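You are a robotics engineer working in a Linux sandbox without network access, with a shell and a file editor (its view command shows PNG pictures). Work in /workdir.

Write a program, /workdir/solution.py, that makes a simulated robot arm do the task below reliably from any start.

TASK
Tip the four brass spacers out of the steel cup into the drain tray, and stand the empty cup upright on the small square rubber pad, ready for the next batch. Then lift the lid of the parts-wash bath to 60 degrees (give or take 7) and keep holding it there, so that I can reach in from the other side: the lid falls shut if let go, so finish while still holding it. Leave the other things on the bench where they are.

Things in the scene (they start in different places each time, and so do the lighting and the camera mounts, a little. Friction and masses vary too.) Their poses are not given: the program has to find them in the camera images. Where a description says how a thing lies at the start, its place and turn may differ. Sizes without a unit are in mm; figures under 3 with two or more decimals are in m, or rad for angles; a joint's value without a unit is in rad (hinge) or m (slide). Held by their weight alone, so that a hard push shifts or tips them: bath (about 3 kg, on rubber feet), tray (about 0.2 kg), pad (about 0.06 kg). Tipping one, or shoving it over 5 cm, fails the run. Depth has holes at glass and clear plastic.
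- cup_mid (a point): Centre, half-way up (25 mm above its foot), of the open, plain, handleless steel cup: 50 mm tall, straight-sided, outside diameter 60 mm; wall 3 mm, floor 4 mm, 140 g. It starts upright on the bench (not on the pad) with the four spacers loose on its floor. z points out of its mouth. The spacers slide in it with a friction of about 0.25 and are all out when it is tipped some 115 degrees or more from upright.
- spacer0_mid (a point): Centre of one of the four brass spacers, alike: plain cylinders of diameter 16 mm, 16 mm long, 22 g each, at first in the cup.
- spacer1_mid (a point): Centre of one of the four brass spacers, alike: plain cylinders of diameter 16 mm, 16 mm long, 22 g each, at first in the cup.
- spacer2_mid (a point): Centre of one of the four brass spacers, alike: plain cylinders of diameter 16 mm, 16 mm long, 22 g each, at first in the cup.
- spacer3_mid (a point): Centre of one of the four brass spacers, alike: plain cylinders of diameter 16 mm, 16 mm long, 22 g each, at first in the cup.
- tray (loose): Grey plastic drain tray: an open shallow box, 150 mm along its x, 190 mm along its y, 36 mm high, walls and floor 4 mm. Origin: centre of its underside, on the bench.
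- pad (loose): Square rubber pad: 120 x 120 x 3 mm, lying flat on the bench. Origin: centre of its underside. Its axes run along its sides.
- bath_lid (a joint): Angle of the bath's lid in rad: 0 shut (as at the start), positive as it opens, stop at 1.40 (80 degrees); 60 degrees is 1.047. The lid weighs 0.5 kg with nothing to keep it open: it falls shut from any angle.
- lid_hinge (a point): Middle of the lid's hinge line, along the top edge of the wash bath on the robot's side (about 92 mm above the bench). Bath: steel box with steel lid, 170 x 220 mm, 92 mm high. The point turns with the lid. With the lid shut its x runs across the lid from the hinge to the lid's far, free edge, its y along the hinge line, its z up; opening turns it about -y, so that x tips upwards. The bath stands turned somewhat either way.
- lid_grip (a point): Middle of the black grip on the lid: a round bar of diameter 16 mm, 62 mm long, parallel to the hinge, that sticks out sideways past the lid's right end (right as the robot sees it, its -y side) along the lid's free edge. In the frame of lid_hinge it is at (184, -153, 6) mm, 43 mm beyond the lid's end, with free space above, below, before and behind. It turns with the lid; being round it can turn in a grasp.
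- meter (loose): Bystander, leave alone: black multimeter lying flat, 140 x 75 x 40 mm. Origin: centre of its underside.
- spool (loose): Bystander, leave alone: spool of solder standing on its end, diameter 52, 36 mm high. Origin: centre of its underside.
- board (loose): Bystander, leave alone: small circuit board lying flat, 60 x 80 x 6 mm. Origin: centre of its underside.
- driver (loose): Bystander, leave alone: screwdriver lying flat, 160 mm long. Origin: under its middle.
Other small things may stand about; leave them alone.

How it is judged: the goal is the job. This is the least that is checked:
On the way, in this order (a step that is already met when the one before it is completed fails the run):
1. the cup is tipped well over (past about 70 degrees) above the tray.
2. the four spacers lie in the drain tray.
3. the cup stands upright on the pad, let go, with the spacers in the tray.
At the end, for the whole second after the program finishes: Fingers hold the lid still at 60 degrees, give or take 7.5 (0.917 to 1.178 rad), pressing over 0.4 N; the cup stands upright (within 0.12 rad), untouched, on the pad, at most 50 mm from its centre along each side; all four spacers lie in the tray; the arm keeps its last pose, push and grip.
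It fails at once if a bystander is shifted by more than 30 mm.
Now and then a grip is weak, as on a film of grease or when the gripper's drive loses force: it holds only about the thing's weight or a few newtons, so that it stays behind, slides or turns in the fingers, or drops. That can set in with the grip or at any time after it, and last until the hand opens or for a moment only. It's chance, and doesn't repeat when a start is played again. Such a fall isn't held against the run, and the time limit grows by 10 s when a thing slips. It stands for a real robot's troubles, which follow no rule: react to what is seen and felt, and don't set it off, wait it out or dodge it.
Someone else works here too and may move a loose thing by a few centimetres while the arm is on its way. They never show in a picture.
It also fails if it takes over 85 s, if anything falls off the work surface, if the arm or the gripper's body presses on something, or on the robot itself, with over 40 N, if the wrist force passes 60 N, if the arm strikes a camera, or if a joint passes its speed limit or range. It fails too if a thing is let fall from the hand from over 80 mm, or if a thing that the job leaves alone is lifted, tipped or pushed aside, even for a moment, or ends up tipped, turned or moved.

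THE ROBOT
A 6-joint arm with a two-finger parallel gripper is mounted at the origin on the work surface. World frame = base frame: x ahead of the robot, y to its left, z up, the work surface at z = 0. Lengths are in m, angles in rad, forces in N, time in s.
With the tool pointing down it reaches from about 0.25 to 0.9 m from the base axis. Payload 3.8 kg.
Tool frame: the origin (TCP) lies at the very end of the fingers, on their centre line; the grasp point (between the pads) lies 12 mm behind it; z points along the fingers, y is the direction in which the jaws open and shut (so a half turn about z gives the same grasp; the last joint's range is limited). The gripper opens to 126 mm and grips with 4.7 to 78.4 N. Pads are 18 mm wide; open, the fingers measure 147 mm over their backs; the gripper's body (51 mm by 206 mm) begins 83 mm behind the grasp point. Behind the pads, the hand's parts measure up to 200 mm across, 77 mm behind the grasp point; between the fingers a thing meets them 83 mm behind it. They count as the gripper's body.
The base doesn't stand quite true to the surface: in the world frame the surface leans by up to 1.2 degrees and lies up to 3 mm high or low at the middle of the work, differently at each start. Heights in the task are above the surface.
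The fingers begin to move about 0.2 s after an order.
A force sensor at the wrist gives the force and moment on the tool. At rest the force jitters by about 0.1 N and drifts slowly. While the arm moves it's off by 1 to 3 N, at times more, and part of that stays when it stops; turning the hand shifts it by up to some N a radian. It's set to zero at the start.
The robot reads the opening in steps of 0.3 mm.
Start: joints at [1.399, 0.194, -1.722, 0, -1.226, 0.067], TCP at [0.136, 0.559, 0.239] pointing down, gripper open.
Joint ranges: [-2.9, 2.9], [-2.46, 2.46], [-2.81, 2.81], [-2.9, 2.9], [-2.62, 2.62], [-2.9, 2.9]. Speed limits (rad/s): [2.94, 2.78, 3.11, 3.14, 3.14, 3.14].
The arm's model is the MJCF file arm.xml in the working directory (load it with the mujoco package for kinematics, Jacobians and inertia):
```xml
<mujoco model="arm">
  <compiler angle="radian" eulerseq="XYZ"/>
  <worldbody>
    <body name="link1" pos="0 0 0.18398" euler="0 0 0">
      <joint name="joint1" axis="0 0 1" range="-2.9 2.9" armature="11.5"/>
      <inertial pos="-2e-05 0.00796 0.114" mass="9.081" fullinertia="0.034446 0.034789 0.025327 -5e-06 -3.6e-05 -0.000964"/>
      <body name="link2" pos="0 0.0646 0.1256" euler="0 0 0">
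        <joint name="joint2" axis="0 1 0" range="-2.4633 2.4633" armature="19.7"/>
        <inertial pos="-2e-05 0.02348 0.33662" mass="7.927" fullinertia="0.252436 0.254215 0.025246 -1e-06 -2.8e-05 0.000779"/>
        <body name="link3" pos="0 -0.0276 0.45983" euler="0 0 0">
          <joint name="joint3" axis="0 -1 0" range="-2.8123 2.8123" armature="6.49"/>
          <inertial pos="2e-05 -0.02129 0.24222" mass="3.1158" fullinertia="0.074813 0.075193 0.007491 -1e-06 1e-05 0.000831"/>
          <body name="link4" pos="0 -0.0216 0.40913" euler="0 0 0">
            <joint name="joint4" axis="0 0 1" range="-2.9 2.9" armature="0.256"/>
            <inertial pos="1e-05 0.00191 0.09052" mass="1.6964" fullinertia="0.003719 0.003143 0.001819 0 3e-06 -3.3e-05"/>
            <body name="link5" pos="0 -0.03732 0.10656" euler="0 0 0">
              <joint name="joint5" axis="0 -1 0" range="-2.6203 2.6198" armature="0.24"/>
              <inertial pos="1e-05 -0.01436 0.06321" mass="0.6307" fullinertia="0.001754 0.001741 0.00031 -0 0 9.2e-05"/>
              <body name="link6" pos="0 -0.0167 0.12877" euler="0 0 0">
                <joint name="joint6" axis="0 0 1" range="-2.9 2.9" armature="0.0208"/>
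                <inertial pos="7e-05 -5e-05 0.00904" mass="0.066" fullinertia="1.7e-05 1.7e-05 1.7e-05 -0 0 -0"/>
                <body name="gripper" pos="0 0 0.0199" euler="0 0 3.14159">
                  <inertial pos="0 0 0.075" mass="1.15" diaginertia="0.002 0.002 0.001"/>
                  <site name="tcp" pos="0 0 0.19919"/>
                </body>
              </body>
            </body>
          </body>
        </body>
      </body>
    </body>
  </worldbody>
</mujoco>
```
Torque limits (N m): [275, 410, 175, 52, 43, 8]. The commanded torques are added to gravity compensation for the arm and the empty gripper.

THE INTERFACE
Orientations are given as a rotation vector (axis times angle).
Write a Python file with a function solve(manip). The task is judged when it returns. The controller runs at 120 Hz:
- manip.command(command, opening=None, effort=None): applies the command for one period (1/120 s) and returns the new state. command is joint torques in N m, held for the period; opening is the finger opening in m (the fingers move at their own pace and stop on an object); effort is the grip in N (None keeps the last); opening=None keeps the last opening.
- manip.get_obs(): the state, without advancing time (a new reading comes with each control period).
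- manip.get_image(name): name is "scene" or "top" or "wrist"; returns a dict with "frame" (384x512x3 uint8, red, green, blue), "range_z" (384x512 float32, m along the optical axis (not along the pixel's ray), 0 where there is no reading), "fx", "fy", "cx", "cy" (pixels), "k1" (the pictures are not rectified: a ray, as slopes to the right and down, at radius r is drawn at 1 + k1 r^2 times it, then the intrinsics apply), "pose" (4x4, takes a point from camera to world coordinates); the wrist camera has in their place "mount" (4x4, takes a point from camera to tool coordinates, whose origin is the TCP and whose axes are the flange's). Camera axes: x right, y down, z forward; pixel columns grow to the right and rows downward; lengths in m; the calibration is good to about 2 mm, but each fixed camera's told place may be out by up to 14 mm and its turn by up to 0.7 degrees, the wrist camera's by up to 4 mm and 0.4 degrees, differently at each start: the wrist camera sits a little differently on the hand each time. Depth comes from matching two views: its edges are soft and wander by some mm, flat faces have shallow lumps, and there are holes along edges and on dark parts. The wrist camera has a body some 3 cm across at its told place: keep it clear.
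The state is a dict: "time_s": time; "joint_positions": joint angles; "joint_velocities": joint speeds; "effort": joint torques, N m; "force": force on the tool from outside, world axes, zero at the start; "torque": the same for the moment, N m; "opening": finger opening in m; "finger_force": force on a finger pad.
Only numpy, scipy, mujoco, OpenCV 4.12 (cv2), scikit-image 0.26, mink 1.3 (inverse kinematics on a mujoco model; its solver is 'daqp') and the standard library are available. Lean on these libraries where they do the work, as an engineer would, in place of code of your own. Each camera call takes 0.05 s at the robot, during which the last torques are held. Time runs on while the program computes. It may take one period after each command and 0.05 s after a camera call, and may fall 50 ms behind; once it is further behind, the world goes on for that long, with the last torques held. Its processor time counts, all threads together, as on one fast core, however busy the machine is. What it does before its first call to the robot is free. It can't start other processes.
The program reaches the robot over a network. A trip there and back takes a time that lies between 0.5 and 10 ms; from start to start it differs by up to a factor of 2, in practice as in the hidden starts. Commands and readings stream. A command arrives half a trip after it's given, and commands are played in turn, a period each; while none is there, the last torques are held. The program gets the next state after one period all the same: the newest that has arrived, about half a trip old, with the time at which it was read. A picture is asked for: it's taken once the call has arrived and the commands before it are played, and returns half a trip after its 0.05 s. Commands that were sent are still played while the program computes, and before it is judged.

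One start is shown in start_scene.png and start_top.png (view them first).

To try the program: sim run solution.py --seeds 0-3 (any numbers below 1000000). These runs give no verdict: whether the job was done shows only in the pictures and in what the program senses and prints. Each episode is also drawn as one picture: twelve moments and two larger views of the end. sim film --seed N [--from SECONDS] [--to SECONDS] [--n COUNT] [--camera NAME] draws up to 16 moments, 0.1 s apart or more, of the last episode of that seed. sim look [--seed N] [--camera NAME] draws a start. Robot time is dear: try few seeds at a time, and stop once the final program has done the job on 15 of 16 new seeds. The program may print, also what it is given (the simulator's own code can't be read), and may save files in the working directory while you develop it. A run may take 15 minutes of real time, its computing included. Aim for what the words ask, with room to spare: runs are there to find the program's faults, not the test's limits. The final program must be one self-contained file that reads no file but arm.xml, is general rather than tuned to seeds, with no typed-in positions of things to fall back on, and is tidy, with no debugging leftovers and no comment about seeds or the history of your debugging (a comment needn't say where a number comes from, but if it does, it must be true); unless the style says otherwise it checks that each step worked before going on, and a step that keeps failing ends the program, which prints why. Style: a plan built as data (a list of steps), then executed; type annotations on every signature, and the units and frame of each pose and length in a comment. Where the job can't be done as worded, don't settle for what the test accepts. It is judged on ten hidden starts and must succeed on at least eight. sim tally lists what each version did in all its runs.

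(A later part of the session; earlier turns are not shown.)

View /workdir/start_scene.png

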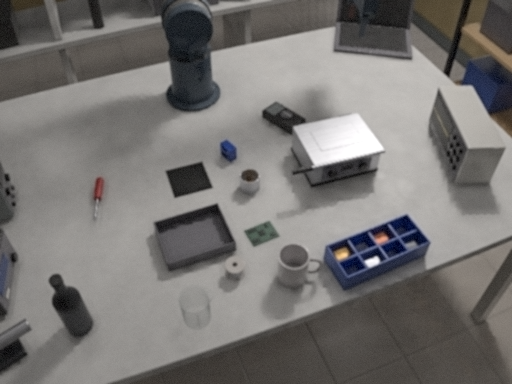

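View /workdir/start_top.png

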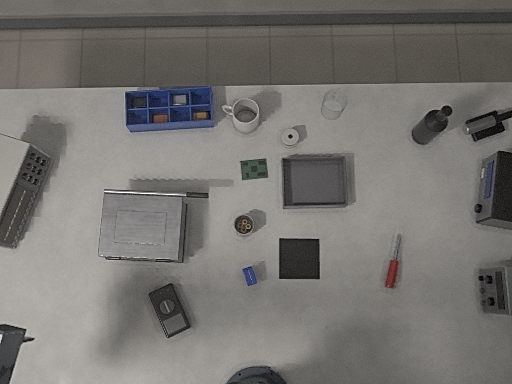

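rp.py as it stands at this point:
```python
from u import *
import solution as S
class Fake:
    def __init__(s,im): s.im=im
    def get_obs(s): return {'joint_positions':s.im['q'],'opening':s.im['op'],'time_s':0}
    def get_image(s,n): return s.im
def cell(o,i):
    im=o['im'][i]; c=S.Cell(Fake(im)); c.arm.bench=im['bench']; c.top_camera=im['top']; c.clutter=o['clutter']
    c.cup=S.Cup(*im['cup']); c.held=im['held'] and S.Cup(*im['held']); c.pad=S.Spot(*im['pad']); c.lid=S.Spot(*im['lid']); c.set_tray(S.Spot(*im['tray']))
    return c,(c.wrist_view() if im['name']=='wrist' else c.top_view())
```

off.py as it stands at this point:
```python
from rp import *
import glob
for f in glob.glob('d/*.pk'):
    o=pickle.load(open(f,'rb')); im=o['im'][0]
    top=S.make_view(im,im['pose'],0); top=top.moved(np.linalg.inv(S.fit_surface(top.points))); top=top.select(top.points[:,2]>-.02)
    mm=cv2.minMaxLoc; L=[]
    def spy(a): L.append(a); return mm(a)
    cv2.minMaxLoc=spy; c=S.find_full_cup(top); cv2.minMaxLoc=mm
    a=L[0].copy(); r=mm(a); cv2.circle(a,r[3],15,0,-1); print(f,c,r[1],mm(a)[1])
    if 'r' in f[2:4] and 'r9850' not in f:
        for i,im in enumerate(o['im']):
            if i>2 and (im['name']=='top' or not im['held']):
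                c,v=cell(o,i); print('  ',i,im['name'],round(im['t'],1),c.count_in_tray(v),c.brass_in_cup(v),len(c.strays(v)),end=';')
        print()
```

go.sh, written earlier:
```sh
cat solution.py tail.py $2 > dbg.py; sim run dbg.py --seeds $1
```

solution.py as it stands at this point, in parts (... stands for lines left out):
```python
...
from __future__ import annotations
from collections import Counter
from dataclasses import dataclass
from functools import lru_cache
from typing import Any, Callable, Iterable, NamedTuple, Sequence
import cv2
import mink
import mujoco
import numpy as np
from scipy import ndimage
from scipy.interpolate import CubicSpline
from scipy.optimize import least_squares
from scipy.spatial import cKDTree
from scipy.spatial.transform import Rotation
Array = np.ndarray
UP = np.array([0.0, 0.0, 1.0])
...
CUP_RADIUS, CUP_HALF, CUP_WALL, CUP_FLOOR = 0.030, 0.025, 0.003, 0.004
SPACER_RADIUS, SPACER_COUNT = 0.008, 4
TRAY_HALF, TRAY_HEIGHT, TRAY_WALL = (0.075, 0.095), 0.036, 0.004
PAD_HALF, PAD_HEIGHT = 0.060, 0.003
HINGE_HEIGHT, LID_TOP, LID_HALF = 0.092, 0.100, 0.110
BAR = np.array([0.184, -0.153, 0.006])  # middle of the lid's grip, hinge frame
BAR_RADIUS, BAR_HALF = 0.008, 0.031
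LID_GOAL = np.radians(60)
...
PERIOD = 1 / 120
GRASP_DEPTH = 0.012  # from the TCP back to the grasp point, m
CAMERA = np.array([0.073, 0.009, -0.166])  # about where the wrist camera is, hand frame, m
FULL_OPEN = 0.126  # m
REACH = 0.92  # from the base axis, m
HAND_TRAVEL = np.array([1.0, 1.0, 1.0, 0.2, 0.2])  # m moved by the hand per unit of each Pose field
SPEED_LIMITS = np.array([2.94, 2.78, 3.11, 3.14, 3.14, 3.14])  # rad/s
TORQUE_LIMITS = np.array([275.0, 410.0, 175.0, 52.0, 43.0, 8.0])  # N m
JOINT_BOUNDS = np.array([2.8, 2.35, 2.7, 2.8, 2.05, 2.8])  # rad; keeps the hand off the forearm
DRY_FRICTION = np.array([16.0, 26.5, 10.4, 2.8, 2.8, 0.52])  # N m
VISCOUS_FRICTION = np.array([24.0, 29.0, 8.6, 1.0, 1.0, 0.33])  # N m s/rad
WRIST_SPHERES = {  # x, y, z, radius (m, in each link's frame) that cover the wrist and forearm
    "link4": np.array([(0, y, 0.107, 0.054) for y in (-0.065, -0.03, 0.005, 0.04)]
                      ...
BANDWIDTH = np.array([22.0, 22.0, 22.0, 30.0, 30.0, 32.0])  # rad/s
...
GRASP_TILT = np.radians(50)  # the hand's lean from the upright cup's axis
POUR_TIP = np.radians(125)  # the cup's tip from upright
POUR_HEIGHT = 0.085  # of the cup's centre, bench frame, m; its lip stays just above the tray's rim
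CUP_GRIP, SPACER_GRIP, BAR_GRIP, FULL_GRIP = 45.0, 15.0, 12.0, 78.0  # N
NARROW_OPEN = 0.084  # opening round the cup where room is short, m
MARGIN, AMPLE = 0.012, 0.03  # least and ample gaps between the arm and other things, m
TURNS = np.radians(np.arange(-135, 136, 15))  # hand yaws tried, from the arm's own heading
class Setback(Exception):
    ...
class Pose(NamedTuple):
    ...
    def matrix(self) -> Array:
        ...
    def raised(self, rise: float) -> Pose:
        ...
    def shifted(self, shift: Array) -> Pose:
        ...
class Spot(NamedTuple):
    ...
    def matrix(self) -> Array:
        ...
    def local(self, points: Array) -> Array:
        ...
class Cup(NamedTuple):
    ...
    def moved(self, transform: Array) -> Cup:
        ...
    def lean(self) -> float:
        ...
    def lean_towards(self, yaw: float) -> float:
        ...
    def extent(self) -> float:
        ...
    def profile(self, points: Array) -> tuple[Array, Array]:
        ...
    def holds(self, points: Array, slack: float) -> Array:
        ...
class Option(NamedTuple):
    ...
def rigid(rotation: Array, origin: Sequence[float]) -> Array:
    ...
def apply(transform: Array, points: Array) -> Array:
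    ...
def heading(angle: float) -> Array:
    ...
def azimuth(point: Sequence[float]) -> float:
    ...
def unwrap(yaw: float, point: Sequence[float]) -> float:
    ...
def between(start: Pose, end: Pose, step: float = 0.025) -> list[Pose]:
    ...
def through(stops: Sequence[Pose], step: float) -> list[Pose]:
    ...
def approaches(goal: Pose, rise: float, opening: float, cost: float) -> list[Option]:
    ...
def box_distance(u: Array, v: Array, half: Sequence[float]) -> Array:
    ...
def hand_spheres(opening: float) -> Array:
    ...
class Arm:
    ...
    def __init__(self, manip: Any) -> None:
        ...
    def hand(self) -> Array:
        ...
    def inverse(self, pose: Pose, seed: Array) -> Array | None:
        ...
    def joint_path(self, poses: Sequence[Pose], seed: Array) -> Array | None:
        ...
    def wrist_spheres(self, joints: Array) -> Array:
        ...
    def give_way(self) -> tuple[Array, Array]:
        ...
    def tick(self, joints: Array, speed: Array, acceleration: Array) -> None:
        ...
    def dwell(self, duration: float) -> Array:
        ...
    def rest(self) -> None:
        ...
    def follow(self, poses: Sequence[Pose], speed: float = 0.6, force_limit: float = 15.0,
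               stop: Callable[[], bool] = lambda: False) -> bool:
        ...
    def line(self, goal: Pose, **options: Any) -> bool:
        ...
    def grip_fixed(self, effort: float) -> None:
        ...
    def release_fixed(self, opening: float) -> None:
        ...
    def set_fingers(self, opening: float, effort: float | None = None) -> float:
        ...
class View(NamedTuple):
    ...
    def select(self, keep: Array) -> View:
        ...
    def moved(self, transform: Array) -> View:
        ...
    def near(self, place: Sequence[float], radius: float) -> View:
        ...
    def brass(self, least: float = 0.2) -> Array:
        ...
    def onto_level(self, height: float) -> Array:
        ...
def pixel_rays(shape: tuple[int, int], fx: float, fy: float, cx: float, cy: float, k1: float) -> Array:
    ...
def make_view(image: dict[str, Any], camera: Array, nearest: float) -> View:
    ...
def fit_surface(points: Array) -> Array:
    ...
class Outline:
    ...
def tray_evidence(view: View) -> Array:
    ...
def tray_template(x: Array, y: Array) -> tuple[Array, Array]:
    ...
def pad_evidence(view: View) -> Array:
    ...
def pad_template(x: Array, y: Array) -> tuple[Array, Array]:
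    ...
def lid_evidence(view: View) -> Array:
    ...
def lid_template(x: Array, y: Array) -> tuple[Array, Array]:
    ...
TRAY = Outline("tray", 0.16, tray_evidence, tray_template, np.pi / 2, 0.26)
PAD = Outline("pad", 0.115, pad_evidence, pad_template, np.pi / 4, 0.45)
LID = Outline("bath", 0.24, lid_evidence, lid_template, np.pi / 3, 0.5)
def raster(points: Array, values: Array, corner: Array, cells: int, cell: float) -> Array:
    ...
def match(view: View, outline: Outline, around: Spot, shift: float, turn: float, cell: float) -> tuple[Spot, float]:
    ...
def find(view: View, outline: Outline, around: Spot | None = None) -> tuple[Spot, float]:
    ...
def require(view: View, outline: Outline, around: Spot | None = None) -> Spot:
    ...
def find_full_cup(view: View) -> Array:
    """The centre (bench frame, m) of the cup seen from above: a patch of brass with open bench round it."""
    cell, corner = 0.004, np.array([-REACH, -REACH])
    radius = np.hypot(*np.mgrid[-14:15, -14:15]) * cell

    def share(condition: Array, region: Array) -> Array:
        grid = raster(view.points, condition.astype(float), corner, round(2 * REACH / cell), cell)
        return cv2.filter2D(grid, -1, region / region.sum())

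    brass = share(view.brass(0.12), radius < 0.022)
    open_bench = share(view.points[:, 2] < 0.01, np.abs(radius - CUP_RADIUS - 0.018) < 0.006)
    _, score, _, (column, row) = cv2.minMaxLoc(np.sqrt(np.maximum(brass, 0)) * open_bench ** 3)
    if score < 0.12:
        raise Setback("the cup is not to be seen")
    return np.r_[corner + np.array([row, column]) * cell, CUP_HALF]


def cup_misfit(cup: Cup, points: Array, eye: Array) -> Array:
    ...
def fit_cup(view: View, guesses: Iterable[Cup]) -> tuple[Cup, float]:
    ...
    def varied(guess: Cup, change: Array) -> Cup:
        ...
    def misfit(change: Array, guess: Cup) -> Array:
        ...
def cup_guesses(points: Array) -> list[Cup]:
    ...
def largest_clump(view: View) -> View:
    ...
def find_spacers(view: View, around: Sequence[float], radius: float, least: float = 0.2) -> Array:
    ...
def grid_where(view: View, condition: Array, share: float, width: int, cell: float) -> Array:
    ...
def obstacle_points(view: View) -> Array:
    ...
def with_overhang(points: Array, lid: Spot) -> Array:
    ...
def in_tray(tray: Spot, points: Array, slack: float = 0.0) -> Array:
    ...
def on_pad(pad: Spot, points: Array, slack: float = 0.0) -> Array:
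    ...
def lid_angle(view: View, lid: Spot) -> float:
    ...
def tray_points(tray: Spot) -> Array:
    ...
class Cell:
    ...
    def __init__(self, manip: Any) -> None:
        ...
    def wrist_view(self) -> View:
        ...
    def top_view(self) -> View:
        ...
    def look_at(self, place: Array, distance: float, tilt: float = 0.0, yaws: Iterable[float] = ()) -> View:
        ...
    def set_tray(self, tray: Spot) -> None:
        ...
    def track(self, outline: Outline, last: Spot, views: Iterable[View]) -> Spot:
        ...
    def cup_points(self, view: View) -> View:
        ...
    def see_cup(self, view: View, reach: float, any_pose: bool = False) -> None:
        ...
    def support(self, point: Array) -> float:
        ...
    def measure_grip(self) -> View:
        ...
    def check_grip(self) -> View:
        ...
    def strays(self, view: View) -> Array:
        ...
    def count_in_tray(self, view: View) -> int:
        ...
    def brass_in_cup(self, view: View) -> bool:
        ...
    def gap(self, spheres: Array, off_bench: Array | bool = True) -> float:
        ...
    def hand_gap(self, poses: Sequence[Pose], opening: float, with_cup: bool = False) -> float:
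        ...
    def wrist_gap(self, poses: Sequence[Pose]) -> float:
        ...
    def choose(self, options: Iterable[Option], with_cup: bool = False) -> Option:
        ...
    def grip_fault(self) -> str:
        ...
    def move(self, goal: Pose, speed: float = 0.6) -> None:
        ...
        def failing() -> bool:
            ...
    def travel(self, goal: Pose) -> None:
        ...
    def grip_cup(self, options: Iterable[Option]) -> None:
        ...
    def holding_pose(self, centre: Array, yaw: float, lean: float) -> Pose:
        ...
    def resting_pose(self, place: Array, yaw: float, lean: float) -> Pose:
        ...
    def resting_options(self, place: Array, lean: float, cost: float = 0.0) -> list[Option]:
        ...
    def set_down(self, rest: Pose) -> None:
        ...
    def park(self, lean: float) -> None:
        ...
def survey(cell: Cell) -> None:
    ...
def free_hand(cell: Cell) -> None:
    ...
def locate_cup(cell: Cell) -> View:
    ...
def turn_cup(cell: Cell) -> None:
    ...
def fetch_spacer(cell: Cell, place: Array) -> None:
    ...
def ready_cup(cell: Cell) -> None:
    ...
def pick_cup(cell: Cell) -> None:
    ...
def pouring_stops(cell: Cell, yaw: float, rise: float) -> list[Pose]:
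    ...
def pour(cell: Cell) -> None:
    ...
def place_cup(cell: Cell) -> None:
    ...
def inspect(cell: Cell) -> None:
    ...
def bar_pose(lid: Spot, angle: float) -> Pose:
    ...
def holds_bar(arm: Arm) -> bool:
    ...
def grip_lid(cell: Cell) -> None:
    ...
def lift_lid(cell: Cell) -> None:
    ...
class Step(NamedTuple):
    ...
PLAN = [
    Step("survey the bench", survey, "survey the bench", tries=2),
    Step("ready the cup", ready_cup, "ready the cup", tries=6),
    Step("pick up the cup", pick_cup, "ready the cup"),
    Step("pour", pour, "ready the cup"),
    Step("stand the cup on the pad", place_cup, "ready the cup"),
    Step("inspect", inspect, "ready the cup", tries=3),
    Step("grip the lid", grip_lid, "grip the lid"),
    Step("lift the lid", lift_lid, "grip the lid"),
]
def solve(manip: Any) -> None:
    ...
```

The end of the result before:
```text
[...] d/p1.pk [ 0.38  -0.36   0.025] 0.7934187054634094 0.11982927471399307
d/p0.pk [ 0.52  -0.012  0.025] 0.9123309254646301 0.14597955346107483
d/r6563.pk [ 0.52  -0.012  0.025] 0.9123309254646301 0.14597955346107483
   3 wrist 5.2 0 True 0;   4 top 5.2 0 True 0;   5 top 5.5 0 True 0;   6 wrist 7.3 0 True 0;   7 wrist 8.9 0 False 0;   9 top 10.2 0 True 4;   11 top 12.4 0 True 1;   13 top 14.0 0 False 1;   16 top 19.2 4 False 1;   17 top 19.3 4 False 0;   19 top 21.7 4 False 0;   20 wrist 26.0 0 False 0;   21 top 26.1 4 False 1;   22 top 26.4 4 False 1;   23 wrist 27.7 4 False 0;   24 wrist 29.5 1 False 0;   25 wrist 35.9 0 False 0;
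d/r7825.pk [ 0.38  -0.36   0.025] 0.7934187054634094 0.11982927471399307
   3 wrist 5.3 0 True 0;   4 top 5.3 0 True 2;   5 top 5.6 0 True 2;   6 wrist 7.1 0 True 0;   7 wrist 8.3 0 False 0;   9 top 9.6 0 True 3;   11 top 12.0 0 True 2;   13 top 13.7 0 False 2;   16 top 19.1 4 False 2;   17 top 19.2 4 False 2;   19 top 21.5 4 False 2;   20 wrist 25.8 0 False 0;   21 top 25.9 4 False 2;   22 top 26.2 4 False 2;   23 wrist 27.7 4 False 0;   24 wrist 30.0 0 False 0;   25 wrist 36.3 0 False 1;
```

```bash
cd /workdir; sed -i 's/if score < 0.12:/if score < 0.3:/' solution.py; rm d/r*; sh go.sh 6,11,15,17 | grep -v "find \|drawn"
```

```text
seed 6: ran (38.45 s, 2.45 s of it while the program computed)
  peaks (forces smoothed over 0.04 s; joint_speed as a share of its limit): {'wrist_N': 16.1, 'joint_speed': 0.65}
  printed:
      0.0 survey the bench
      4.5 ready the cup
      6.1  cup [0.4504, 0.0912, 0.037] lean 1.7 share 0.99 
      6.1   brass_in_cup True
      6.1 pick up the cup
      6.1  chose [0.45, 0.09, 0.03, -0.85, 0.87] back 0.00 op 0.126 gap 0.023 0.030
      8.1  cup [0.4514, 0.091, 0.0244] lean 0.6 share 1.00 
      9.2  cup [0.4513, 0.0908, 0.0297] lean 0.2 share 1.00 
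     10.5  cup [0.4512, 0.0902, 0.0444] lean 0.7 share 1.00 hand [0.4 0.8 0.1] 49.4
     10.5 pour
     10.5  chose [0.65, -0.3, 0.08, -1.45, -1.32] back 0.00 op 0.06 gap 0.030 0.030
     13.2  cup [0.6484, -0.2976, 0.0849] lean 0.3 share 1.00 hand [0.5 0.7 0.2] 49.6
     14.8  cup [0.6459, -0.2821, 0.0851] lean 65.0 share 1.00 hand [0.3 0.7 0.1] 49.5
     18.1  cup [0.6457, -0.2902, 0.085] lean 124.9 share 1.00 hand [0.2 0.7 0.1] 49.4
     20.5  cup [0.6461, -0.2898, 0.0852] lean 0.3 share 1.00 hand [0.3 0.7 0. ] 49.3
     20.5   brass_in_cup False
     20.5 stand the cup on the pad
     20.5  chose [0.44, -0.14, 0.03, -0.32, 0.86] back 0.00 op 0.084 gap 0.027 0.030
     22.9  cup [0.4358, -0.145, 0.0629] lean 0.5 share 1.00 hand [0.6 0.8 0.2] 49.7
     25.7 inspect
     27.0  cup [0.438, -0.1411, 0.0312] lean 1.3 share 1.00 
     28.5   count_in_tray 4
     28.5 grip the lid
     33.6 lift the lid
     36.9 given [0.0062, -0.0033, 0.0035] F [2.7125, 1.4688, -1.1689]
    holding the lid at 57.2 degrees
    done at 37.1 s
    saved d/r9850.pk  37.1
seed 11: ran (37.7 s, 2.3 s of it while the program computed)
  peaks (forces smoothed over 0.04 s; joint_speed as a share of its limit): {'wrist_N': 12.38, 'joint_speed': 0.65}
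  printed:
      0.0 survey the bench
      4.3 ready the cup
      5.6  cup [0.5153, -0.3291, 0.036] lean 2.0 share 0.99 
      5.6   brass_in_cup True
      5.6 pick up the cup
      5.6  chose [0.52, -0.33, 0.03, 0.22, 0.87] back 0.00 op 0.126 gap 0.022 0.030
      7.7  cup [0.5161, -0.332, 0.031] lean 0.3 share 1.00 
      9.1  cup [0.5159, -0.3318, 0.0277] lean 0.7 share 1.00 
     10.3  cup [0.5165, -0.3331, 0.047] lean 0.7 share 1.00 hand [-1.3  0.9 -1.4] 50.3
     10.3 pour
     10.3  chose [0.67, -0.23, 0.09, 1.21, -1.3] back 0.00 op 0.06 gap 0.030 0.030
     12.7  cup [0.6723, -0.2293, 0.085] lean 0.2 share 1.00 hand [-1.7  0.8 -1.9] 50.2
     14.3  cup [0.6752, -0.237, 0.0843] lean 65.0 share 1.00 hand [-1.5  0.9 -1.4] 50.2
     17.5  cup [0.6744, -0.2279, 0.0842] lean 124.4 share 1.00 hand [-1.9  0.8 -1.9] 49.7
     19.4  cup [0.6749, -0.2277, 0.0849] lean 0.9 share 1.00 hand [-1.5  0.8 -1.7] 49.9
     19.4   brass_in_cup False
     19.4 stand the cup on the pad
     19.4  chose [0.56, 0.02, 0.03, 1.09, 0.87] back 0.00 op 0.084 gap 0.014 0.030
     21.8  cup [0.559, 0.0217, 0.0633] lean 0.2 share 1.00 hand [-1.5  1.  -1.7] 50.0
     24.2 inspect
     25.5  cup [0.5666, 0.0236, 0.0321] lean 0.8 share 1.00 
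     27.3   count_in_tray 4
     27.3 grip the lid
     32.8 lift the lid
     36.2 given [-0.0007, 0.0004, -0.0024] F [0.3429, -2.5721, -1.7006]
    holding the lid at 59.7 degrees
    done at 36.4 s
    saved d/r4684.pk  36.4
seed 15: ran (39.99 s, 2.33 s of it while the program computed)
  peaks (forces smoothed over 0.04 s; joint_speed as a share of its limit): {'wrist_N': 16.43, 'joint_speed': 0.65}
  printed:
      0.0 survey the bench
      4.2 ready the cup
      5.6  cup [0.5135, -0.0679, 0.0368] lean 0.4 share 0.97 
      5.6   brass_in_cup True
      5.6 pick up the cup
      5.6  chose [0.51, -0.07, 0.03, -1.44, 0.87] back 0.00 op 0.126 gap 0.026 0.030
      7.9  cup [0.5176, -0.0724, 0.0256] lean 0.4 share 1.00 
      9.4  cup [0.5178, -0.0727, 0.0242] lean 0.6 share 1.00 
     10.5  cup [0.5227, -0.0724, 0.0452] lean 0.4 share 1.00 hand [ 0.2 -4.3 -0.2] 49.7
     10.5 pour
     10.5  chose [0.53, -0.29, 0.08, -2.03, -1.31] back 0.00 op 0.06 gap 0.030 0.030
     12.8  cup [0.5293, -0.2874, 0.0848] lean 0.4 share 1.00 hand [-0.3 -4.2 -0.6] 49.4
     14.5  cup [0.5344, -0.2844, 0.0845] lean 65.1 share 1.00 hand [ 0.  -4.2 -0.2] 49.5
     17.7  cup [0.5318, -0.2915, 0.0839] lean 124.4 share 1.00 hand [-0.4 -4.1 -0.5] 49.0
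     19.7  cup [0.5324, -0.2917, 0.0844] lean 0.5 share 1.00 hand [ 0.1 -4.3 -0.2] 49.4
     19.7   brass_in_cup False
     19.7 stand the cup on the pad
     19.7  chose [0.52, 0.05, 0.03, -1.99, 0.86] back 0.08 op 0.084 gap 0.004 0.030
     22.1  cup [0.495, -0.016, 0.0481] lean 0.1 share 1.00 hand [ 0.2 -4.2 -0.2] 49.2
     25.6 inspect
     27.6  cup [0.5269, 0.0538, 0.0315] lean 0.5 share 1.00 
     29.3   count_in_tray 4
     29.3 grip the lid
     35.1 lift the lid
     38.5 given [0.0066, -0.0039, 0.0022] F [3.6685, 1.7802, -0.7662]
    holding the lid at 58.2 degrees
    done at 38.7 s
    saved d/r983.pk  38.7
seed 17: ran (39.61 s, 2.38 s of it while the program computed)
  peaks (forces smoothed over 0.04 s; joint_speed as a share of its limit): {'wrist_N': 16.35, 'joint_speed': 0.65}
  printed:
      0.0 survey the bench
      4.6 ready the cup
      5.9  cup [0.3911, -0.3839, 0.0367] lean 1.0 share 0.99 
      5.9   brass_in_cup True
      5.9 pick up the cup
      5.9  chose [0.39, -0.38, 0.03, -2.35, 0.87] back 0.00 op 0.126 gap 0.026 0.030
      8.2  cup [0.3876, -0.3847, 0.0241] lean 0.5 share 1.00 
      9.7  cup [0.3881, -0.3849, 0.0208] lean 0.4 share 1.00 
     10.8  cup [0.3901, -0.3863, 0.0421] lean 1.0 share 1.00 hand [ 2.6 -1.2  2.3] 49.1
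     10.8 pour
     10.8  chose [0.62, -0.32, 0.08, -1.5, -1.32] back 0.00 op 0.06 gap 0.030 0.030
     13.3  cup [0.6187, -0.3179, 0.085] lean 0.4 share 1.00 hand [ 2.4 -1.2  2.1] 49.5
     14.9  cup [0.6148, -0.306, 0.0848] lean 64.9 share 1.00 hand [ 2.2 -1.2  2.1] 49.3
     18.1  cup [0.6146, -0.3163, 0.0849] lean 124.9 share 1.00 hand [ 2.3 -1.2  2.2] 49.2
     20.5  cup [0.615, -0.3159, 0.0847] lean 1.1 share 1.00 hand [ 2.4 -1.2  2.1] 49.3
     20.5   brass_in_cup False
     20.5 stand the cup on the pad
     20.5  chose [0.43, 0.03, 0.03, -1.49, 0.86] back 0.00 op 0.084 gap 0.008 0.030
     23.1  cup [0.4282, 0.0337, 0.0627] lean 0.4 share 1.00 hand [ 2.4 -1.1  2.2] 49.1
     25.9 inspect
     27.2  cup [0.428, 0.0299, 0.027] lean 1.6 share 1.00 
     29.0   count_in_tray 4
     29.0 grip the lid
     34.7 lift the lid
     38.1 given [0.0051, -0.0042, 0.0032] F [3.4926, 2.9768, -0.9485]
    holding the lid at 57.8 degrees
    done at 38.3 s
    saved d/r4796.pk  38.3
4 run
```

View /workdir/pics/film_18_15.png

```bash
cd /workdir; cat > off.py <<'E'
from rp import *
import sys
for f,T in [('983',22.1),('4796',23.1),('4684',21.8)]:
    o=pickle.load(open(f'd/r{f}.pk','rb')); L=o['log']; i=[i for i,im in enumerate(o['im']) if im['t']>T+1][0]
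    c,v=cell(o,i); q=L[(L[:,0]>T)&(L[:,0]<T+3)]; qq=q[np.argmin([fk(r[7:13])[2,3] for r in q])]
    c.arm.state={'joint_positions':qq[7:13]}; H=c.arm.hand(); sp=S.hand_spheres(.084); P=S.apply(H,sp[:,:3]); dd,k=c.obstacles.query(P); j=np.argmin(dd-sp[:,3])
    print(f,sp[j],P[j],c.obstacles.data[k[j]],(dd-sp[:,3])[j],'lid',c.lid, 'Fmax',abs(q[:,25:28]).max(0))
E
python off.py
```

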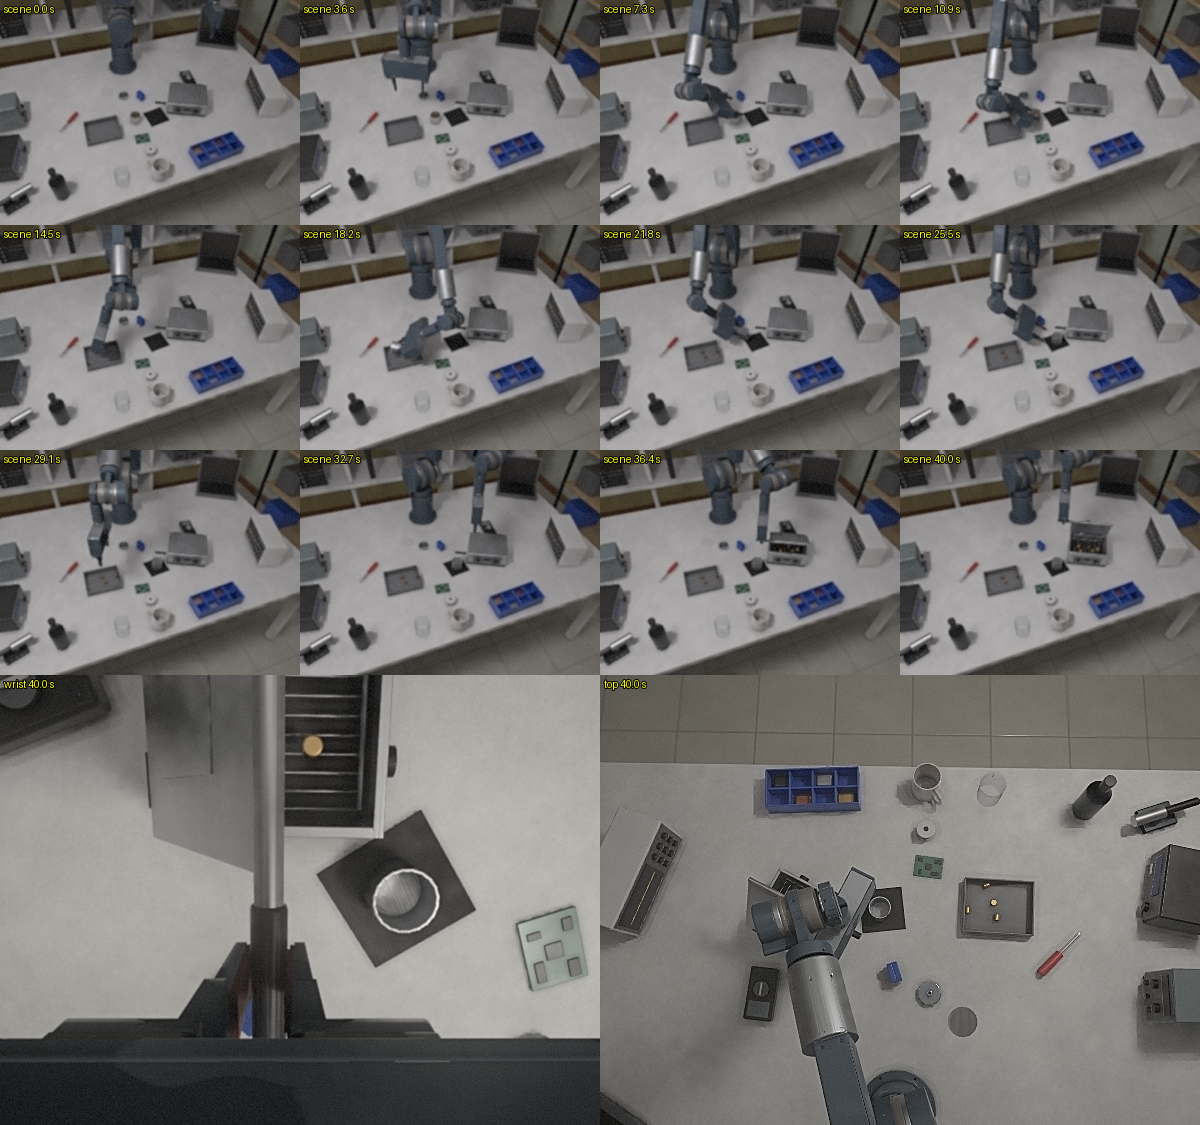

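```text
983 [0.004 0.047 0.007 0.006] [0.4806 0.076  0.0204] [0.486 0.074 0.012] 0.0042196984607033045 lid Spot(x=np.float64(0.5), y=np.float64(0.258), yaw=np.float64(-0.4487989505128276)) Fmax [ 4.8188  6.5132 17.2244]
4796 [0.004 0.047 0.007 0.006] [0.3808 0.029  0.0209] [0.388 0.02  0.018] 0.005881550573362603 lid Spot(x=np.float64(0.6399999999999999), y=np.float64(0.29000000000000004), yaw=np.float64(-0.3473324587606897)) Fmax [ 3.3062  8.7584 21.2495]
4684 [0.004 0.047 0.007 0.006] [ 0.6052 -0.0001  0.0222] [ 0.618 -0.004  0.012] 0.010838352421474703 lid Spot(x=np.float64(0.45799999999999996), y=np.float64(0.4039999999999999), yaw=np.float64(-0.37399912542735636)) Fmax [ 3.8886  4.0714 12.4753]
```

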